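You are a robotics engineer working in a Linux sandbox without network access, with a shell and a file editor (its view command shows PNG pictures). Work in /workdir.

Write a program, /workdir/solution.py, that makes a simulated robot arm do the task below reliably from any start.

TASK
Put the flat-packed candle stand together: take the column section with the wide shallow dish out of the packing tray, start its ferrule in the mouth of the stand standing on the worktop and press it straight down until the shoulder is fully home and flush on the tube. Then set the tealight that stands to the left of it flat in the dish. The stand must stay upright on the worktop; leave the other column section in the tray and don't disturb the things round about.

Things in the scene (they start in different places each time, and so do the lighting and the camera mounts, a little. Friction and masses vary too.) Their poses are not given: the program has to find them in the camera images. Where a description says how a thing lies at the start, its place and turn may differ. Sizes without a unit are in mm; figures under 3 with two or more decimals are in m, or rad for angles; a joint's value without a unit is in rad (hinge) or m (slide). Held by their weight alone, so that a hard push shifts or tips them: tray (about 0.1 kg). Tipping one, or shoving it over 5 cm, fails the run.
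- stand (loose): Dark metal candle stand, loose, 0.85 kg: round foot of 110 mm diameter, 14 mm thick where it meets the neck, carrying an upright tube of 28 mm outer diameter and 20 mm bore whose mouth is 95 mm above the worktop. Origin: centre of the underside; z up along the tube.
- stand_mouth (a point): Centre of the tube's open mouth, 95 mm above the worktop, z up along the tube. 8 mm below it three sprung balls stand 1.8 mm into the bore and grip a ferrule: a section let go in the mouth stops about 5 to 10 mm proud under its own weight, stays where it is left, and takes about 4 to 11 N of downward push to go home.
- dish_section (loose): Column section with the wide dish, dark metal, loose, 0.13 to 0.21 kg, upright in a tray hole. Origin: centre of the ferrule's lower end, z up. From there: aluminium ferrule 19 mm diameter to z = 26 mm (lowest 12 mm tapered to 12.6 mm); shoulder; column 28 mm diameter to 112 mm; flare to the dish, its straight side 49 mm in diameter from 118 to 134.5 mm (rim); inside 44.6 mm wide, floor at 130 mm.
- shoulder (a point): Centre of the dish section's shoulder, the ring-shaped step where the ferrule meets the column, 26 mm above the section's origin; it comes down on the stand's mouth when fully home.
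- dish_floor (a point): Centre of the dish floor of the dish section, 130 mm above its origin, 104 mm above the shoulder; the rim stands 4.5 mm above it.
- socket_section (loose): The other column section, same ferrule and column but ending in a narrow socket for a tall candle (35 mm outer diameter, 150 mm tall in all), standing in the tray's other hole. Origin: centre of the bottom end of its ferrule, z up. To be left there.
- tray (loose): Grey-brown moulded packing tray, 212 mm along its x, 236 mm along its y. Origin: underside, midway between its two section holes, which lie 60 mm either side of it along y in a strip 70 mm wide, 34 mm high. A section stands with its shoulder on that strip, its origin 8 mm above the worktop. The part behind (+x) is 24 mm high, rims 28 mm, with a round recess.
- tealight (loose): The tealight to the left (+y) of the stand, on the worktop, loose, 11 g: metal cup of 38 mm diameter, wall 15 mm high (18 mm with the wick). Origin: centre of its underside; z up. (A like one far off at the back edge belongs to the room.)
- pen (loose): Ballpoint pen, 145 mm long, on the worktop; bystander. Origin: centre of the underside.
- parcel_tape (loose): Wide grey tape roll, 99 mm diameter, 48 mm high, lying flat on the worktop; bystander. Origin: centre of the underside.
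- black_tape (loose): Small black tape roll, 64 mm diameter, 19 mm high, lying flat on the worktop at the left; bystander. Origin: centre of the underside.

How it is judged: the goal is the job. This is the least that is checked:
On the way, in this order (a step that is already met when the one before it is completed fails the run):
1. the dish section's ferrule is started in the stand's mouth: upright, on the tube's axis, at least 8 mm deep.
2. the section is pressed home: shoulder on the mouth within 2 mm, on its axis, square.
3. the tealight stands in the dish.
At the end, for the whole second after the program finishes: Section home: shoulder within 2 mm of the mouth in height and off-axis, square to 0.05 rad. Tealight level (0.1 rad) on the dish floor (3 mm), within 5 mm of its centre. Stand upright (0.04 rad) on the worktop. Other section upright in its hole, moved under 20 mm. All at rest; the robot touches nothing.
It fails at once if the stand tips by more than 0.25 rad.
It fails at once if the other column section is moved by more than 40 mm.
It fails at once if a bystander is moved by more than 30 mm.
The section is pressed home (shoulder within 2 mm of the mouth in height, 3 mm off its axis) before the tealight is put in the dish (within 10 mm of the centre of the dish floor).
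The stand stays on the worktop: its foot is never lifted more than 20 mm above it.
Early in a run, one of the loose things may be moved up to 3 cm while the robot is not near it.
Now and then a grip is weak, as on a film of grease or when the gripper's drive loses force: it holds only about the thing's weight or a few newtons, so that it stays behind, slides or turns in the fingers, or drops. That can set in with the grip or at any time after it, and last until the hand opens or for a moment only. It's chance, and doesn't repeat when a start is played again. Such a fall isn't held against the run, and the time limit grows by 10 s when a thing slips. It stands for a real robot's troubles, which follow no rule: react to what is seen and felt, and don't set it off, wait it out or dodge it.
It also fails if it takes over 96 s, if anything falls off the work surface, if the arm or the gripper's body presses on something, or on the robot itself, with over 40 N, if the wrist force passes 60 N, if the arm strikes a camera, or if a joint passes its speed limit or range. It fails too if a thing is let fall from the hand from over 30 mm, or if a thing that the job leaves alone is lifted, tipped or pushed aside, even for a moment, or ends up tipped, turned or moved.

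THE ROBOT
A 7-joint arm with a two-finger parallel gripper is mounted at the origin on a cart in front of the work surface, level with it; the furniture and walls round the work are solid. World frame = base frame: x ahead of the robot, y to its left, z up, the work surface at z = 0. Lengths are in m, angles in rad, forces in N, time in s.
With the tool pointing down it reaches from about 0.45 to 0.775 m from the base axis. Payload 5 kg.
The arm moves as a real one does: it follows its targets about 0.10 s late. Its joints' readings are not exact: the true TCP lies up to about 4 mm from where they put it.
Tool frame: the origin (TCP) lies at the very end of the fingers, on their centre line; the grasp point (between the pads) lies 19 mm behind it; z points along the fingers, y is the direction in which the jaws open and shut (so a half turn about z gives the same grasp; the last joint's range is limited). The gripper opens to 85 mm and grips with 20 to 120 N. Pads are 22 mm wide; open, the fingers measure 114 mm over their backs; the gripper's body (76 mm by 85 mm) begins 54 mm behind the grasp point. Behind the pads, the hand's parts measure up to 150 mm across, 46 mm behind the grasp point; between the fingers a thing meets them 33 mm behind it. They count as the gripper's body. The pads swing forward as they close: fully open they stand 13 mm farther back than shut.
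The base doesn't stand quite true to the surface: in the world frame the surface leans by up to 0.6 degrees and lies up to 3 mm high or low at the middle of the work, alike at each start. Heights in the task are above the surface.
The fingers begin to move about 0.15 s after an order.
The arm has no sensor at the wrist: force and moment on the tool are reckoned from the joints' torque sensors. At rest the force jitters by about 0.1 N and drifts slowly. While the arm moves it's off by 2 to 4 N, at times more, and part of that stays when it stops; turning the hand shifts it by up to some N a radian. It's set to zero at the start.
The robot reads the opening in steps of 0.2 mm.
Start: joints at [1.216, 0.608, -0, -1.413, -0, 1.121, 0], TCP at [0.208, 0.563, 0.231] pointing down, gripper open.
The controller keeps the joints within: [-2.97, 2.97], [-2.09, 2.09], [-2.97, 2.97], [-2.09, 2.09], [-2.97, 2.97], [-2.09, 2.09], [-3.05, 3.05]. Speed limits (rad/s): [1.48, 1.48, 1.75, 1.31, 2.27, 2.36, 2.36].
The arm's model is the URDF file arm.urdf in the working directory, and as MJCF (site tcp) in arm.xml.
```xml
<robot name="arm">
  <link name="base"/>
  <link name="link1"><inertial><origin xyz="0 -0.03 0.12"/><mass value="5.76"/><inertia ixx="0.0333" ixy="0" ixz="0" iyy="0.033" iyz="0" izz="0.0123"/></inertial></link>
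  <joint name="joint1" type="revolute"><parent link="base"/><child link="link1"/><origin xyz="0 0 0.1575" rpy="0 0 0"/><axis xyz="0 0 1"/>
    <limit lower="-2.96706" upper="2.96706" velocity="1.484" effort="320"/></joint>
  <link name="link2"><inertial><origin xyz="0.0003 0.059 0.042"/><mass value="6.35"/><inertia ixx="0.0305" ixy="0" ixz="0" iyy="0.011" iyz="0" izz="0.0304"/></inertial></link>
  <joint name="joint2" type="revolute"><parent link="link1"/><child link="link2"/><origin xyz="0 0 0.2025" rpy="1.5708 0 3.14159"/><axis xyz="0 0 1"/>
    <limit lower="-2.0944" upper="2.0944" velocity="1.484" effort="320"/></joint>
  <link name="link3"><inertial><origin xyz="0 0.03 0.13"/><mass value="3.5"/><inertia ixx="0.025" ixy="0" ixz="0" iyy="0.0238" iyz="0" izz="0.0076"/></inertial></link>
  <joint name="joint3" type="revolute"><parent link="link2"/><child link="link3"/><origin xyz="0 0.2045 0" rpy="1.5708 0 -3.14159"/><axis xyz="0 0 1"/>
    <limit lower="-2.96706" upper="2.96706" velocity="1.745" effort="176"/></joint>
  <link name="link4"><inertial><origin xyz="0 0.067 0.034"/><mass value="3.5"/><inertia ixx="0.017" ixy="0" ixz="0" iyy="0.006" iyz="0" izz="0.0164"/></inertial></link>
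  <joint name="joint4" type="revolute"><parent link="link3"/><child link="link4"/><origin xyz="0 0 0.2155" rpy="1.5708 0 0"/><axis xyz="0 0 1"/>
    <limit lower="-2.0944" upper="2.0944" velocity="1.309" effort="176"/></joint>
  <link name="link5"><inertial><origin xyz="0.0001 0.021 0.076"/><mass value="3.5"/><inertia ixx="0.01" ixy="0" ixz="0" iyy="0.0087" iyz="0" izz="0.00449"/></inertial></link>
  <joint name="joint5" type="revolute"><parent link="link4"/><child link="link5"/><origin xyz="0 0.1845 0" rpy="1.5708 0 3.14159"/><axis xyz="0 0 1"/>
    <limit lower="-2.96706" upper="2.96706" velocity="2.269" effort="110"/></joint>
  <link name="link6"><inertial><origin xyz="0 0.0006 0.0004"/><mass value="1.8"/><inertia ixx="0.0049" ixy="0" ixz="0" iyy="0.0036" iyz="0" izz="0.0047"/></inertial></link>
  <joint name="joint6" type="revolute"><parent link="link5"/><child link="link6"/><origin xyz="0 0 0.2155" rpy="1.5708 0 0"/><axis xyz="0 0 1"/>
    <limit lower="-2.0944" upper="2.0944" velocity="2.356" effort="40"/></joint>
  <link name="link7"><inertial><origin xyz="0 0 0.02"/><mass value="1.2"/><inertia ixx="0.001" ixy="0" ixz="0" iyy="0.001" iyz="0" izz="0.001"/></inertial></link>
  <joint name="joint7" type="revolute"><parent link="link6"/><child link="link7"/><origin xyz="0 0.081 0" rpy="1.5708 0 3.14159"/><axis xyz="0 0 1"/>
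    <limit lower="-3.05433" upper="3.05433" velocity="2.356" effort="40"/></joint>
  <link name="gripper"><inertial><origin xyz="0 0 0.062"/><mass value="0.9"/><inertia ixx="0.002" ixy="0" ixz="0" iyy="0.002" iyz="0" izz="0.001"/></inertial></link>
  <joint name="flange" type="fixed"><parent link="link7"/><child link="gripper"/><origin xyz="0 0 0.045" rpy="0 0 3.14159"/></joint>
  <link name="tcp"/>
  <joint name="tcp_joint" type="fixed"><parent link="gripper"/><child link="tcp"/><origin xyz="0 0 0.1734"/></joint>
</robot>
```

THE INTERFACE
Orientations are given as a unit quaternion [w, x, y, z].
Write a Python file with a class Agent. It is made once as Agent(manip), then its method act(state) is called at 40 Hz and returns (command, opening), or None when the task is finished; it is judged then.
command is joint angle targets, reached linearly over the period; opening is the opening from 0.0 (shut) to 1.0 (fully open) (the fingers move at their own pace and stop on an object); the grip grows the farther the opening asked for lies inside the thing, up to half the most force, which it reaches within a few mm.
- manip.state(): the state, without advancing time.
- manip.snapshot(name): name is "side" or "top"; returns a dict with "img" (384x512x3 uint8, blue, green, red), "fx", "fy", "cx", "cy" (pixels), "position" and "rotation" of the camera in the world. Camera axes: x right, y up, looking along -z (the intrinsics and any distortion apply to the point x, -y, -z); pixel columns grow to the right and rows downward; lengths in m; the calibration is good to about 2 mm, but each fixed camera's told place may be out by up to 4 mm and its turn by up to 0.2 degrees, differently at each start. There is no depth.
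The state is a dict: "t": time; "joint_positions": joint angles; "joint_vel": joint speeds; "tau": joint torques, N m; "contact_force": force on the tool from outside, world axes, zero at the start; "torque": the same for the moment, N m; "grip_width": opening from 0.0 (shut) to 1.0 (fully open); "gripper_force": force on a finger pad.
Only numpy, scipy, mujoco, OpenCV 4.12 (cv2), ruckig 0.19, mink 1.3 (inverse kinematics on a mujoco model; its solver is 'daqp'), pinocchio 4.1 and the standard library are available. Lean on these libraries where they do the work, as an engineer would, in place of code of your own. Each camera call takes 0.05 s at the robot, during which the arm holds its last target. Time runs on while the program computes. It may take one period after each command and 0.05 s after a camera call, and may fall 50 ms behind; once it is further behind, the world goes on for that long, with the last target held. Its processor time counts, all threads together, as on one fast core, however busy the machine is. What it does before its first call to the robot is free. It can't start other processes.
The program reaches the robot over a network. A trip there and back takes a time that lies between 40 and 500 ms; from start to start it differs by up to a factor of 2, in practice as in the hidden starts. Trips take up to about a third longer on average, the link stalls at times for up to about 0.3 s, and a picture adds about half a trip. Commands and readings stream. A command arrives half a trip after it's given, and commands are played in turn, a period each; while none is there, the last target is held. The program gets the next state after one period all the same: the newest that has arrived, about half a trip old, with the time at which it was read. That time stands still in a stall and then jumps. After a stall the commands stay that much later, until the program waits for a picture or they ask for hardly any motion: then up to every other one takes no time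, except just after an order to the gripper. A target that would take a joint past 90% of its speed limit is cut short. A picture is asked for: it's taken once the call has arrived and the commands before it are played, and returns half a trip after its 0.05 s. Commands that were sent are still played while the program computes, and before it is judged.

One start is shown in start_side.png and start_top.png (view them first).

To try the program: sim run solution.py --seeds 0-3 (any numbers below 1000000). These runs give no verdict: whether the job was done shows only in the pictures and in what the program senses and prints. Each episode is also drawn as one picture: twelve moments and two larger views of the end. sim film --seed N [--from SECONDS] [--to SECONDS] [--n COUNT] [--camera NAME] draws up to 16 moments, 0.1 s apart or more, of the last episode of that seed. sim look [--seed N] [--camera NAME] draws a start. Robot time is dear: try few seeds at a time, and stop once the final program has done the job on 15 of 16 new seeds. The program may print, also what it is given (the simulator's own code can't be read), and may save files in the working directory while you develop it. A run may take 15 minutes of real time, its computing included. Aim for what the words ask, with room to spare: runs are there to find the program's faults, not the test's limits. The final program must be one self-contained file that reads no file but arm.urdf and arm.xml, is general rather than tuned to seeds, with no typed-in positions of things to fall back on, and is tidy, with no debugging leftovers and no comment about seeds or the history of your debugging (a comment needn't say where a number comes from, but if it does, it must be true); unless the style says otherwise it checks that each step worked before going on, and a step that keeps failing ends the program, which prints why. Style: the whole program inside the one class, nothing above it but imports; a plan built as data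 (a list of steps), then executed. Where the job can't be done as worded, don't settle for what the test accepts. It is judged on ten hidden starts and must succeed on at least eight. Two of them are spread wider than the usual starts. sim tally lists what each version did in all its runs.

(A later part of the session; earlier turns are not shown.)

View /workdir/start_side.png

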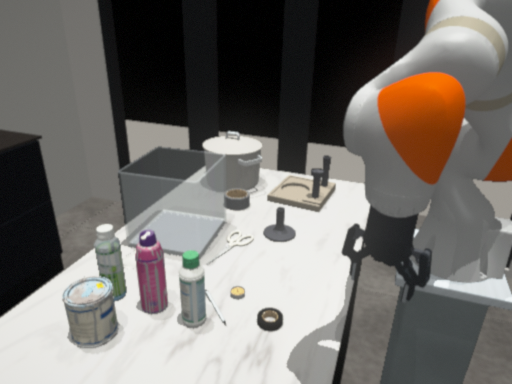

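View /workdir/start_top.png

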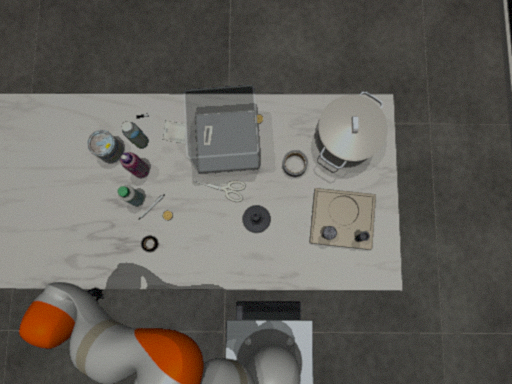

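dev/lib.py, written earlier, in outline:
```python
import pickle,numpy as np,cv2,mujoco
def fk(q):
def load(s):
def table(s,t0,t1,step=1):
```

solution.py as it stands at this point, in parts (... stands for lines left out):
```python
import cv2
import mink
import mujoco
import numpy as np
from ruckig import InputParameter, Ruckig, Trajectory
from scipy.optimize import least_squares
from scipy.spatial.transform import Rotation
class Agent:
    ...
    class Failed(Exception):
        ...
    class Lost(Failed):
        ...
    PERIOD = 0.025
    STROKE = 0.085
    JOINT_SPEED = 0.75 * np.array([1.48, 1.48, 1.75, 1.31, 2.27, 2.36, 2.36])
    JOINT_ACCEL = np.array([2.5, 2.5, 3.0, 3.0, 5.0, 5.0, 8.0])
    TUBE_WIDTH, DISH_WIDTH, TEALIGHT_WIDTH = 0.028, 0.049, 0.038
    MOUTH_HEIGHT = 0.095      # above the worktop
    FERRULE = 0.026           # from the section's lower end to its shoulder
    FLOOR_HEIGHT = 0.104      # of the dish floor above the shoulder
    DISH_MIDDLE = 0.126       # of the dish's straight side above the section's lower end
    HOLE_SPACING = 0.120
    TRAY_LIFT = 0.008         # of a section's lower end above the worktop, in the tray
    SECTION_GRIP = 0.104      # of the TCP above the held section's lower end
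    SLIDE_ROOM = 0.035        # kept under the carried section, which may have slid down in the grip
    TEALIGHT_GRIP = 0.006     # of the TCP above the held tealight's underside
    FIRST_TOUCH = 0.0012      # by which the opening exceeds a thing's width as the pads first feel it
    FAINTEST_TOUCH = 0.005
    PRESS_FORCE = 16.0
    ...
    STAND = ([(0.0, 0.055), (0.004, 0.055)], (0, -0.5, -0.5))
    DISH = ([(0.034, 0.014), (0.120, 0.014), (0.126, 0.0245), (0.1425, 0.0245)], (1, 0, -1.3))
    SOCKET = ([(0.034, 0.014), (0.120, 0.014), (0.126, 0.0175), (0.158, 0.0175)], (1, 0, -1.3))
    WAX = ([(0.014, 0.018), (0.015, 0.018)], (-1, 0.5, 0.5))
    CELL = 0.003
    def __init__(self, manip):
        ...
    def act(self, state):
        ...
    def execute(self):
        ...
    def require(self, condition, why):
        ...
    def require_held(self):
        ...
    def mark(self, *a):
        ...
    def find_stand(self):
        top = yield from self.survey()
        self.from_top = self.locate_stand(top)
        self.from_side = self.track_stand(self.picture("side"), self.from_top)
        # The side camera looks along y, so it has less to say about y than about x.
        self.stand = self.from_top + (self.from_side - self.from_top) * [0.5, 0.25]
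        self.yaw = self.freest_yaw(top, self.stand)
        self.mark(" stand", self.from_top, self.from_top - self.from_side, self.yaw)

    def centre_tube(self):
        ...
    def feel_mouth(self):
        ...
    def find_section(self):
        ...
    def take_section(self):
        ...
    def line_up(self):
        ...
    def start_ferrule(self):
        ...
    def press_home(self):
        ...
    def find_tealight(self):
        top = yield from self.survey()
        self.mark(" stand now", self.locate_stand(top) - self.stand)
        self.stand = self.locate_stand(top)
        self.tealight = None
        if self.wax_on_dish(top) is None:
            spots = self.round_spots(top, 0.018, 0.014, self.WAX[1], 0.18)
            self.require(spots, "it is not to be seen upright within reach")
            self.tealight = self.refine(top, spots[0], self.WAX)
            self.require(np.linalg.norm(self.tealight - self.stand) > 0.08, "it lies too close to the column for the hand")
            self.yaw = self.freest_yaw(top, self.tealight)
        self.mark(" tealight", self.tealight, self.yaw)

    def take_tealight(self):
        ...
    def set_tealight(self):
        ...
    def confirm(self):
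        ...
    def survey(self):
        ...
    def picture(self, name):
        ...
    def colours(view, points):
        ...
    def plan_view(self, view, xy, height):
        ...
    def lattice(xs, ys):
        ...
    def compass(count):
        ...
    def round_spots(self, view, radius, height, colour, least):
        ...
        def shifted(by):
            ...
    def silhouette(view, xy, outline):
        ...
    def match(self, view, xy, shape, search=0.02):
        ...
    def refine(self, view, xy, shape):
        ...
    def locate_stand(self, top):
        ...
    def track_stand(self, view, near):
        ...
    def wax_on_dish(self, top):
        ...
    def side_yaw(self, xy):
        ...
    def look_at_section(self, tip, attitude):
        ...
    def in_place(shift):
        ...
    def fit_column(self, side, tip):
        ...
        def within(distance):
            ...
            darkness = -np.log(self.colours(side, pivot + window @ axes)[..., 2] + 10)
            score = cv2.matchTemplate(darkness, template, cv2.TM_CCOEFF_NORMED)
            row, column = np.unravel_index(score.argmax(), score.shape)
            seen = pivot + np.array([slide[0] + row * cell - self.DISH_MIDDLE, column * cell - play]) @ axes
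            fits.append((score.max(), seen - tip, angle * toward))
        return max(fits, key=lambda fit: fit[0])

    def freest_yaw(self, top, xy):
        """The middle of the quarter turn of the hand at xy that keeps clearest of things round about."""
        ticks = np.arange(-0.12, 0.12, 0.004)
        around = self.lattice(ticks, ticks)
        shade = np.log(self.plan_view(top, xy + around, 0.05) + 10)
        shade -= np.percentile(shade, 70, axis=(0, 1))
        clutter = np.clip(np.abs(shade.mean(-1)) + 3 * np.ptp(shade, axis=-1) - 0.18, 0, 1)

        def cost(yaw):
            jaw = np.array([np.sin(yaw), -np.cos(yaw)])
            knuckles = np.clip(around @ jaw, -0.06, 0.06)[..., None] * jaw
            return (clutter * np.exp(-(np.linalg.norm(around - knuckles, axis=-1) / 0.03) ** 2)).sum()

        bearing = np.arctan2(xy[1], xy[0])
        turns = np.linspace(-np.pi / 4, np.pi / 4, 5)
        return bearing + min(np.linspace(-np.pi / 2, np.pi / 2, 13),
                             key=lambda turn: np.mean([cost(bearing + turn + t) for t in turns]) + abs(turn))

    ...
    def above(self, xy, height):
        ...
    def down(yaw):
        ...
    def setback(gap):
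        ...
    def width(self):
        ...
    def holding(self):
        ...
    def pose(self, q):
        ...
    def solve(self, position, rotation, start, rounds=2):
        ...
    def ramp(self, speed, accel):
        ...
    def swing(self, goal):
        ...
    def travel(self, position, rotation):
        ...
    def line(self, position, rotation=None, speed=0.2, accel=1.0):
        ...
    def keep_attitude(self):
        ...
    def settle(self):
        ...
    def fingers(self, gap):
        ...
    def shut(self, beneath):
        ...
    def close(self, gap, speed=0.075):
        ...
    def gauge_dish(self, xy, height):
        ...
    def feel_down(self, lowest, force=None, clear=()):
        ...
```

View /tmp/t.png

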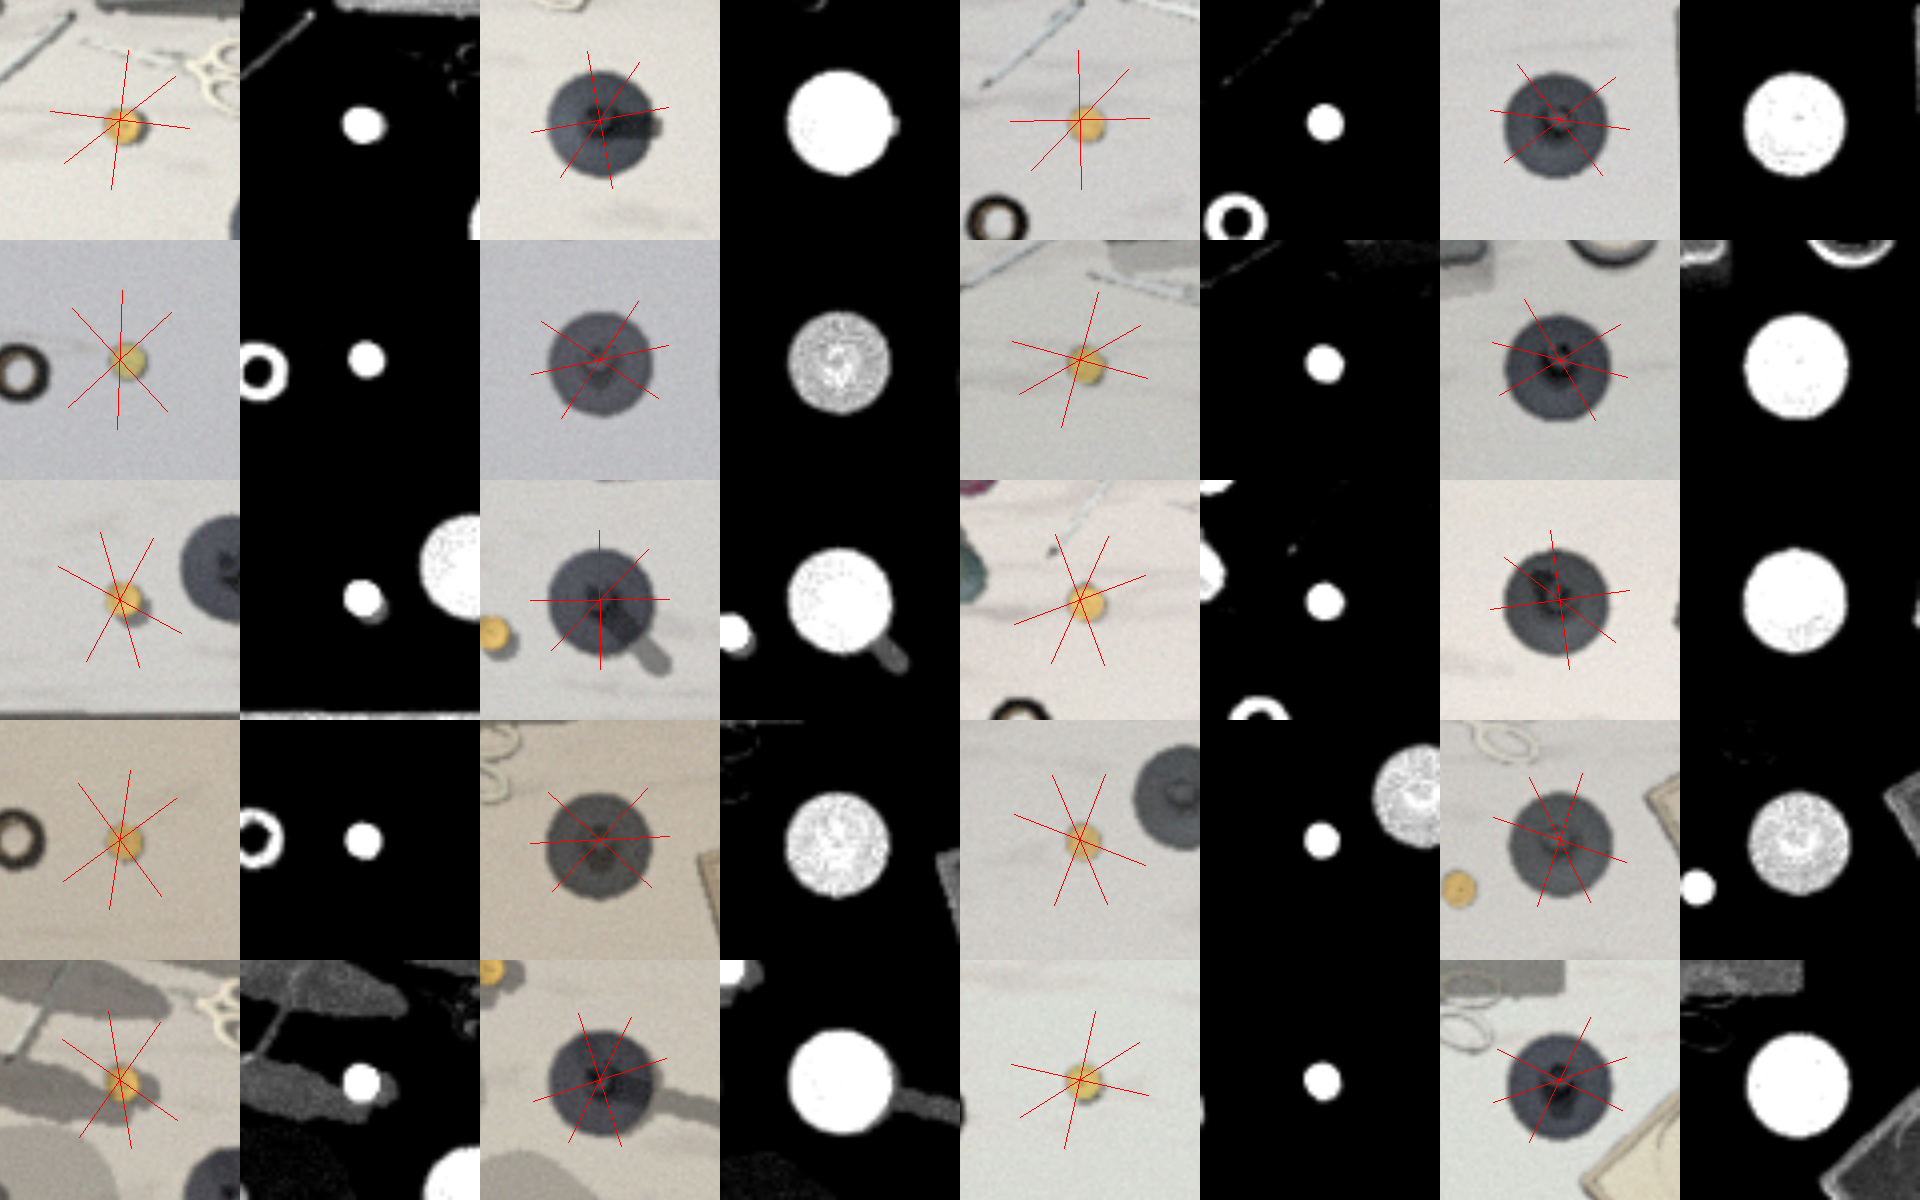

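```bash
cd /workdir; python - <<'E'
s=open('solution.py').read()
def rep(a,b):
    global s
    assert a in s,a
    s=s.replace(a,b)
rep("def freest_yaw(self, top, xy):","def freest_yaw(self, top, xy, own_radius):")
rep("xy + around, 0.05)","xy + around, 0.015)")
rep("- 0.18, 0, 1)\n","- 0.18, 0, 1)\n        clutter[np.linalg.norm(around, axis=-1) < own_radius + 0.012] = 0\n")
rep("self.freest_yaw(top, self.stand)","self.freest_yaw(top, self.from_top, 0.055)")
rep("self.freest_yaw(top, self.tealight)","self.freest_yaw(top, self.tealight, self.TEALIGHT_WIDTH / 2)")
rep("+ abs(turn))","+ 0.5 * abs(turn))")
open('solution.py','w').write(s)
A='''

_S=Agent
class Agent(_S):
    def line_up(self):
        if not hasattr(self,'_a'): self._a=1; self.tip=self.tip+[0,0.0055,0]; print('INJECT tip error')
        yield from super().line_up()
    def set_tealight(self):
        if not hasattr(self,'_b'): self._b=1; self.dish_lean=np.array([0.005,0.003]); print('INJECT dish error')
        yield from super().set_tealight()
'''
B='''

_S=Agent
class Agent(_S):
    def gauge_dish(self,xy,h):
        xy=yield from super().gauge_dish(xy,h)
        if not hasattr(self,'_a'):
            self._a=self.aim; print('INJECT turned+slid')
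            rot=Rotation.from_rotvec(0.13*self.aim.apply([0,1,0]))*self.aim
            self.gap=0.056
            yield from self.line(self.above(xy,self.TRAY_LIFT+self.DISH_MIDDLE)+rot.apply([0,0,0.009]),rot)
        return xy
    def keep_attitude(self):
        if hasattr(self,'_k'): return super().keep_attitude()
        self._k=1
    def take_section(self):
        yield from super().take_section()
        self.tip=np.array([0,0,-self.SECTION_GRIP]); yield from self.line(self.pose(self.q)[0],self._a)
    def set_tealight(self):
        for i,_ in enumerate(super().set_tealight()):
            if i==52 and not hasattr(self,'_b'): self._b=1; self.gap=0.045; print('INJECT drop')
            yield
'''
C='''

_S=Agent
class Agent(_S):
    def look_at_section(self,tip,att):
        if not hasattr(self,'_a'):
            self._a=1
            yield from self.line(np.r_[self.stand,self.mouth+0.028]-tip); yield from self.settle(); print('INJECT drop over mouth')
            yield from self.fingers(0.06)
        return (yield from super().look_at_section(tip,att))
    def set_tealight(self):
        for i,_ in enumerate(super().set_tealight()):
            if not hasattr(self,'_b') and np.linalg.norm(self.pose(self.q)[0][:2]-self.stand)<0.002: self._b=1; self.gap=0.045; print('INJECT drop at dish')
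            yield
'''
for n,t in zip('ABC',(A,B,C)): open(f'dev/inj{n}.txt','w').write(t)
E
cat > dev/inj.sh <<'E'
cd /workdir; cat solution.py dev/inj$1.txt dev/tail.py > dev/logged_$1.py; sim run dev/logged_$1.py --seeds $2 > /tmp/o$1.txt 2>&1
f=$(grep -o '/workdir/dev/data/run_.*pkl' /tmp/o$1.txt); mv $f dev/data/r$1.pkl
E
(bash dev/inj.sh A 104 & bash dev/inj.sh B 105 & bash dev/inj.sh C 107 & wait); cat /tmp/oA.txt /tmp/oB.txt /tmp/oC.txt
```

```text
seed 104: ran (78.48 s, 0.36 s of it while the program computed)
  peaks (forces smoothed over 0.04 s; joint_speed as a share of its limit): {'wrist_N': 31.05, 'joint_speed': 0.77}
  printed:
    FILE /workdir/dev/data/run_1799224948769577599.pkl
    0.0 find the stand
    0.0  stand [0.4885 0.0186] [-0.0031  0.0008] 0.0381
    0.0 centre the tube
    2.7  moved [-0.0001 -0.0017]
    4.5  pinch 0.0268 57.965
    7.3  pinch 0.0268 59.4148
    7.8 feel the mouth
    11.9  mouth 0.0933 {'top': array([ 0.0067, -0.0024,  0.    ]), 'side': array([0.0038, 0.0001, 0.    ])}
    11.9 find the section
    14.1  stand seen [0.0005 0.0001]
    14.1  dish [ 0.5222 -0.3212] [ 0.513 -0.202] 1.7784836
    14.1 take the section
    18.4  gauge [-0.0009 -0.0002] 15.3987
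    20.7  gauge [ 0.0003 -0.0011] 27.5852
    21.5  grip 0.0475 60.3691
    24.3 line up the ferrule
    INJECT tip error
    24.9  held 0.85664076 [-0.0276 -0.0062 -0.0264] [-0.0418  0.1854  0.    ]
    24.9  stand side [0.0004 0.0003] 0.0473 61.8613
    25.8  held 0.8594048 [-0.029  -0.0065 -0.0261] [-0.0396  0.1756  0.    ]
    26.2 start the ferrule
    29.4  stop 0.0259 0.0008
    Could not start the ferrule: it landed on the rim. Next: line up the ferrule.
    29.7 line up the ferrule
    30.1  held 0.8152489 [-0.0268 -0.006  -0.0276] [-0.0418  0.1854  0.    ]
    30.1  stand side [0.0004 0.0003] 0.0473 61.8548
    31.0  held 0.85954964 [-0.029  -0.0065 -0.0261] [-0.0396  0.1756  0.    ]
    31.4 start the ferrule
    39.2  stop 0.0006 0.0172
    39.7 press the section home
    42.8  floor -0.0
    42.8 find the tealight
    44.9  stand now [ 0.0001 -0.0002]
    44.9  tealight [0.5452 0.1798] -0.205
    44.9 take the tealight
    49.4  table 0.0
    53.0  grip 0.035 20.2221
    53.0 set the tealight in the dish
    INJECT dish error
    57.6  seat -0.0022 24.955
    58.1 confirm the result
    60.1  final [-0.0042 -0.001 ] [0.0003 0.0001]
    Could not confirm the result: the tealight sits off centre. Next: find the tealight.
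    60.1 find the tealight
    60.1  stand now [0.0003 0.0001]
    60.1  tealight None -0.205
    60.1 take the tealight
    66.7  gauge [-0.      0.0009] -34.9804
    71.5  grip 0.0352 33.2926
    71.5 set the tealight in the dish
    73.8  seat 0.0003 33.3699
    74.3 confirm the result
    76.3  final [-0.0004 -0.0011] [-0.0001  0.    ]
    The stand is assembled and the tealight is in its dish.
seed 104 drawn, picture: /workdir/pics/film_28_104.png
1 run
seed 105: stopped at 28.97 s: the force at the wrist passed 60 N (28.97 s, 0.26 s of it while the program computed)
  peaks (forces smoothed over 0.04 s; joint_speed as a share of its limit): {'wrist_N': 61.4, 'joint_speed': 0.75}
  printed:
    FILE /workdir/dev/data/run_1799224948769571221.pkl
    0.0 find the stand
    0.0  stand [0.4798 0.1008] [0.0044 0.0111] 0.2071
    0.0 centre the tube
    2.6  moved [-0.0001 -0.001 ]
    4.4  pinch 0.0268 57.8902
    7.2  pinch 0.0268 58.0353
    7.7 feel the mouth
    12.3  mouth 0.0929 {'top': array([-0.0013, -0.0089,  0.    ]), 'side': array([0.0032, 0.0031, 0.    ])}
    12.3 find the section
    14.4  stand seen [ 0.0004 -0.0001]
    14.4  dish [ 0.4596 -0.2044] [ 0.488 -0.32 ] 1.8763151
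    14.4 take the section
    21.0  gauge [ 0.0007 -0.0027] 21.4883
    INJECT turned+slid
    22.4  grip 0.0469 59.1791
    25.0 line up the ferrule
    25.1  held 0.8129216 [-0.0125 -0.003  -0.0285] [-0.0166  0.068   0.    ]
    25.1  stand side [0.0003 0.0001] 0.0469 61.7853
    26.0  held 0.8479822 [-0.0037 -0.0009  0.0071] [-0.0095  0.0389  0.    ]
    26.5 start the ferrule
    28.8  stop 0.0373 0.0009
seed 105 drawn, picture: /workdir/pics/film_27_105.png
1 run
seed 107: ran (69.73 s, 0.3 s of it while the program computed)
  peaks (forces smoothed over 0.04 s; joint_speed as a share of its limit): {'wrist_N': 31.77, 'joint_speed': 0.75}
  printed:
    FILE /workdir/dev/data/run_1799224948769604170.pkl
    0.0 find the stand
    0.0  stand [ 0.5273 -0.0007] [-0.0019 -0.0048] 1.0458
    0.0 centre the tube
    2.8  moved [-0.0001  0.0001]
    4.7  pinch 0.0268 58.0642
    7.5  pinch 0.0268 58.2794
    8.1 feel the mouth
    12.3  mouth 0.0938 {'top': array([0.0009, 0.0018, 0.    ]), 'side': array([-0.0009, -0.0031,  0.    ])}
    12.3 find the section
    14.5  stand seen [ 0.0018 -0.0202]
    14.5  dish [ 0.4977 -0.3404] [ 0.415 -0.252] 1.8114247
    14.5 take the section
    18.9  gauge [-0.0026 -0.0007] 27.5404
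    21.3  gauge [ 0.0006 -0.0021] 23.7391
    22.2  grip 0.0475 59.9922
    24.6 line up the ferrule
    INJECT drop over mouth
    Could not line up the ferrule: it slid out of the fingers. Next: find the section.
    25.9 find the section
    28.1  stand seen [0.0006 0.0001]
    Could not find the section: it is not standing in the tray. Next: press the section home.
    28.1 press the section home
    36.1  floor 0.0023
    Could not press the section home: it stands 2.3 mm proud. Next: press the section home.
    36.1 press the section home
    41.0  floor 0.002
    Could not press the section home: it stands 2.0 mm proud. Next: press the section home.
    41.0 press the section home
    46.1  floor 0.0016
    Could not press the section home: it stands 1.6 mm proud. Next: press the section home.
    46.1 press the section home
    51.3  floor 0.0013
    51.3 find the tealight
    53.4  stand now [-0.      0.0002]
    53.4  tealight [0.4569 0.142 ] 0.3014
    53.4 take the tealight
    59.0  table -0.0009
    62.8  grip 0.0352 35.907
    62.8 set the tealight in the dish
    INJECT drop at dish
    Could not set the tealight in the dish: it slid out of the fingers. Next: confirm the result.
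    65.5 confirm the result
    67.6  final [ 0.0017 -0.0011] [-0.0004  0.    ]
    The stand is assembled and the tealight is in its dish.
seed 107 drawn, picture: /workdir/pics/film_29_107.png
1 run
```

```bash
cd /workdir/dev; python -c "
from lib import *
table('C',33,36.5,6);table('C',50.7,51.6,3)
T=[]
R=load('B')
for i in [k for k,r in enumerate(R) if r[0]=='mark' and r[2]==' held']:
  r=[r for r in R[:i] if r[0]=='pic'][-1]; v=r[3]; p=(fk(r[4])-[0,0,.1]-v['position'])@v['axes']; u=int(v['cx']-v['fx']*p[0]/p[2]); w=int(v['cy']+v['fy']*p[1]/p[2])
  T.append(cv2.resize(v['img'][w-55:w+55,u-30:u+30],None,fx=8,fy=8,interpolation=cv2.INTER_CUBIC))
R=load('C')
for r in [r for r in R if r[0]=='pic' and r[2]=='side'][-2:]:
  v=r[3]; p=(np.array([.53,-.02,.12])-v['position'])@v['axes']; u=int(v['cx']-v['fx']*p[0]/p[2]); w=int(v['cy']+v['fy']*p[1]/p[2])
  T.append(cv2.resize(v['img'][w-55:w+55,u-30:u+30],None,fx=8,fy=8,interpolation=cv2.INTER_CUBIC))
cv2.imwrite('/tmp/t.png',np.hstack(T))"
```

View /tmp/t.png

```text
33.13 z 209.64 cmd 208.37 F [-1.2  0.6  1.4] M [-38.   9. -39.] w 0.0/0 gf 0.0
33.29 z 209.06 cmd 207.79 F [-1.4  0.4  2.7] M [-40.  17. -37.] w 0.0/0 gf 0.6
33.44 z 208.59 cmd 207.31 F [-1.7  1.   6.3] M [-27.  18. -44.] w 0.0/0 gf 2.5
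33.58 z 208.10 cmd 206.82 F [-1.5  1.1  8. ] M [-29.  26. -36.] w 0.0/0 gf 3.2
33.74 z 207.63 cmd 206.35 F [-1.5  1.4  9.3] M [-26.  29. -36.] w 0.0/0 gf 3.9
33.89 z 207.14 cmd 205.87 F [-1.7  1.3  9.4] M [-29.  26. -43.] w 0.0/0 gf 3.9
34.04 z 206.67 cmd 205.39 F [-1.5  1.2  9.5] M [-36.  31. -39.] w 0.0/0 gf 3.7
34.18 z 206.23 cmd 204.95 F [-1.1  0.9  8.7] M [-37.  31. -30.] w -0.0/0 gf 3.4
34.34 z 205.67 cmd 204.40 F [-1.3  0.9  8.1] M [-42.  34. -33.] w -0.0/0 gf 3.0
34.48 z 205.22 cmd 203.95 F [-1.   1.2  7.2] M [-38.  27. -35.] w -0.0/0 gf 2.8
34.63 z 204.70 cmd 203.43 F [-1.1  1.4  7.7] M [-43.  28. -39.] w -0.0/0 gf 2.9
34.79 z 204.19 cmd 202.92 F [-0.7  1.4  8.3] M [-50.  38. -25.] w -0.0/0 gf 3.0
34.93 z 203.70 cmd 202.42 F [-0.4  1.5  8.3] M [-54.  46. -19.] w -0.0/0 gf 3.0
35.08 z 203.21 cmd 201.94 F [-0.2  1.4  8.6] M [-55.  49. -17.] w -0.0/0 gf 3.0
35.23 z 202.71 cmd 201.43 F [-0.2  1.4  8.3] M [-44.  42. -14.] w -0.0/0 gf 3.2
35.39 z 202.20 cmd 200.93 F [-0.1  1.4  8.2] M [-43.  40. -14.] w -0.0/0 gf 3.1
35.54 z 201.69 cmd 200.42 F [-0.3  1.2  7.9] M [-36.  38. -12.] w -0.0/0 gf 3.1
35.68 z 201.24 cmd 199.97 F [-0.6  1.1  8.1] M [-32.  31. -20.] w -0.0/0 gf 3.2
35.84 z 200.72 cmd 199.44 F [-0.7  1.   8.5] M [-29.  34. -15.] w -0.0/0 gf 3.4
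35.98 z 200.32 cmd 199.05 F [-1.  2. 12.] M [-18.  43. -23.] w 0.0/0 gf 5.2
--  floor
-- press the section home
36.14 z 200.02 cmd 200.57 F [-1.8  2.9 19.5] M [  4.  62. -24.] w 0.0/0 gf 8.7
36.29 z 199.81 cmd 209.43 F [-2.1  3.3 26. ] M [ 34.  74. -12.] w 0.0/0 gf 11.9
36.43 z 200.52 cmd 215.76 F [-0.4  1.4  2.4] M [-10.  28.  -7.] w 0.0/0 gf 0.9
50.76 z 200.77 cmd 199.50 F [-1.8  0.5  1.1] M [-28.   1. -47.] w 0.0/0 gf 0.0
50.83 z 200.47 cmd 199.20 F [-2.   0.1  1. ] M [-26.  -0. -47.] w 0.0/0 gf 0.0
50.91 z 200.18 cmd 198.91 F [-1.7 -0.2  1.5] M [-31.   8. -35.] w 0.0/0 gf 0.0
50.98 z 199.89 cmd 198.62 F [-1.6 -0.1  1.4] M [-33.   9. -34.] w 0.0/0 gf 0.0
51.06 z 199.62 cmd 198.35 F [-1.6  0.1  3.4] M [-32.  15. -32.] w 0.0/0 gf 0.9
51.14 z 199.40 cmd 198.13 F [-2.   0.6  8.4] M [-20.  29. -35.] w 0.0/0 gf 3.4
51.20 z 199.29 cmd 198.01 F [-2.5  0.9 11.5] M [ -4.  33. -36.] w 0.0/0 gf 5.1
--  floor
-- find the tealight
51.28 z 199.12 cmd 199.46 F [-2.8  1.7 17.4] M [ 11.  45. -35.] w 0.0/0 gf 8.0
51.36 z 199.00 cmd 201.92 F [-3.2  2.2 21.7] M [ 29.  55. -33.] w 0.0/0 gf 10.2
51.43 z 198.91 cmd 211.50 F [-3.5  2.7 25.3] M [ 43.  59. -36.] w 0.0/0 gf 12.1
51.52 z 198.85 cmd 225.59 F [-3.8  3.2 28.1] M [ 52.  60. -42.] w 0.0/0 gf 13.6
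51.59 z 199.45 cmd 237.93 F [-2.1  1.   4.2] M [  6.  12. -38.] w 0.0/0 gf 2.0
```

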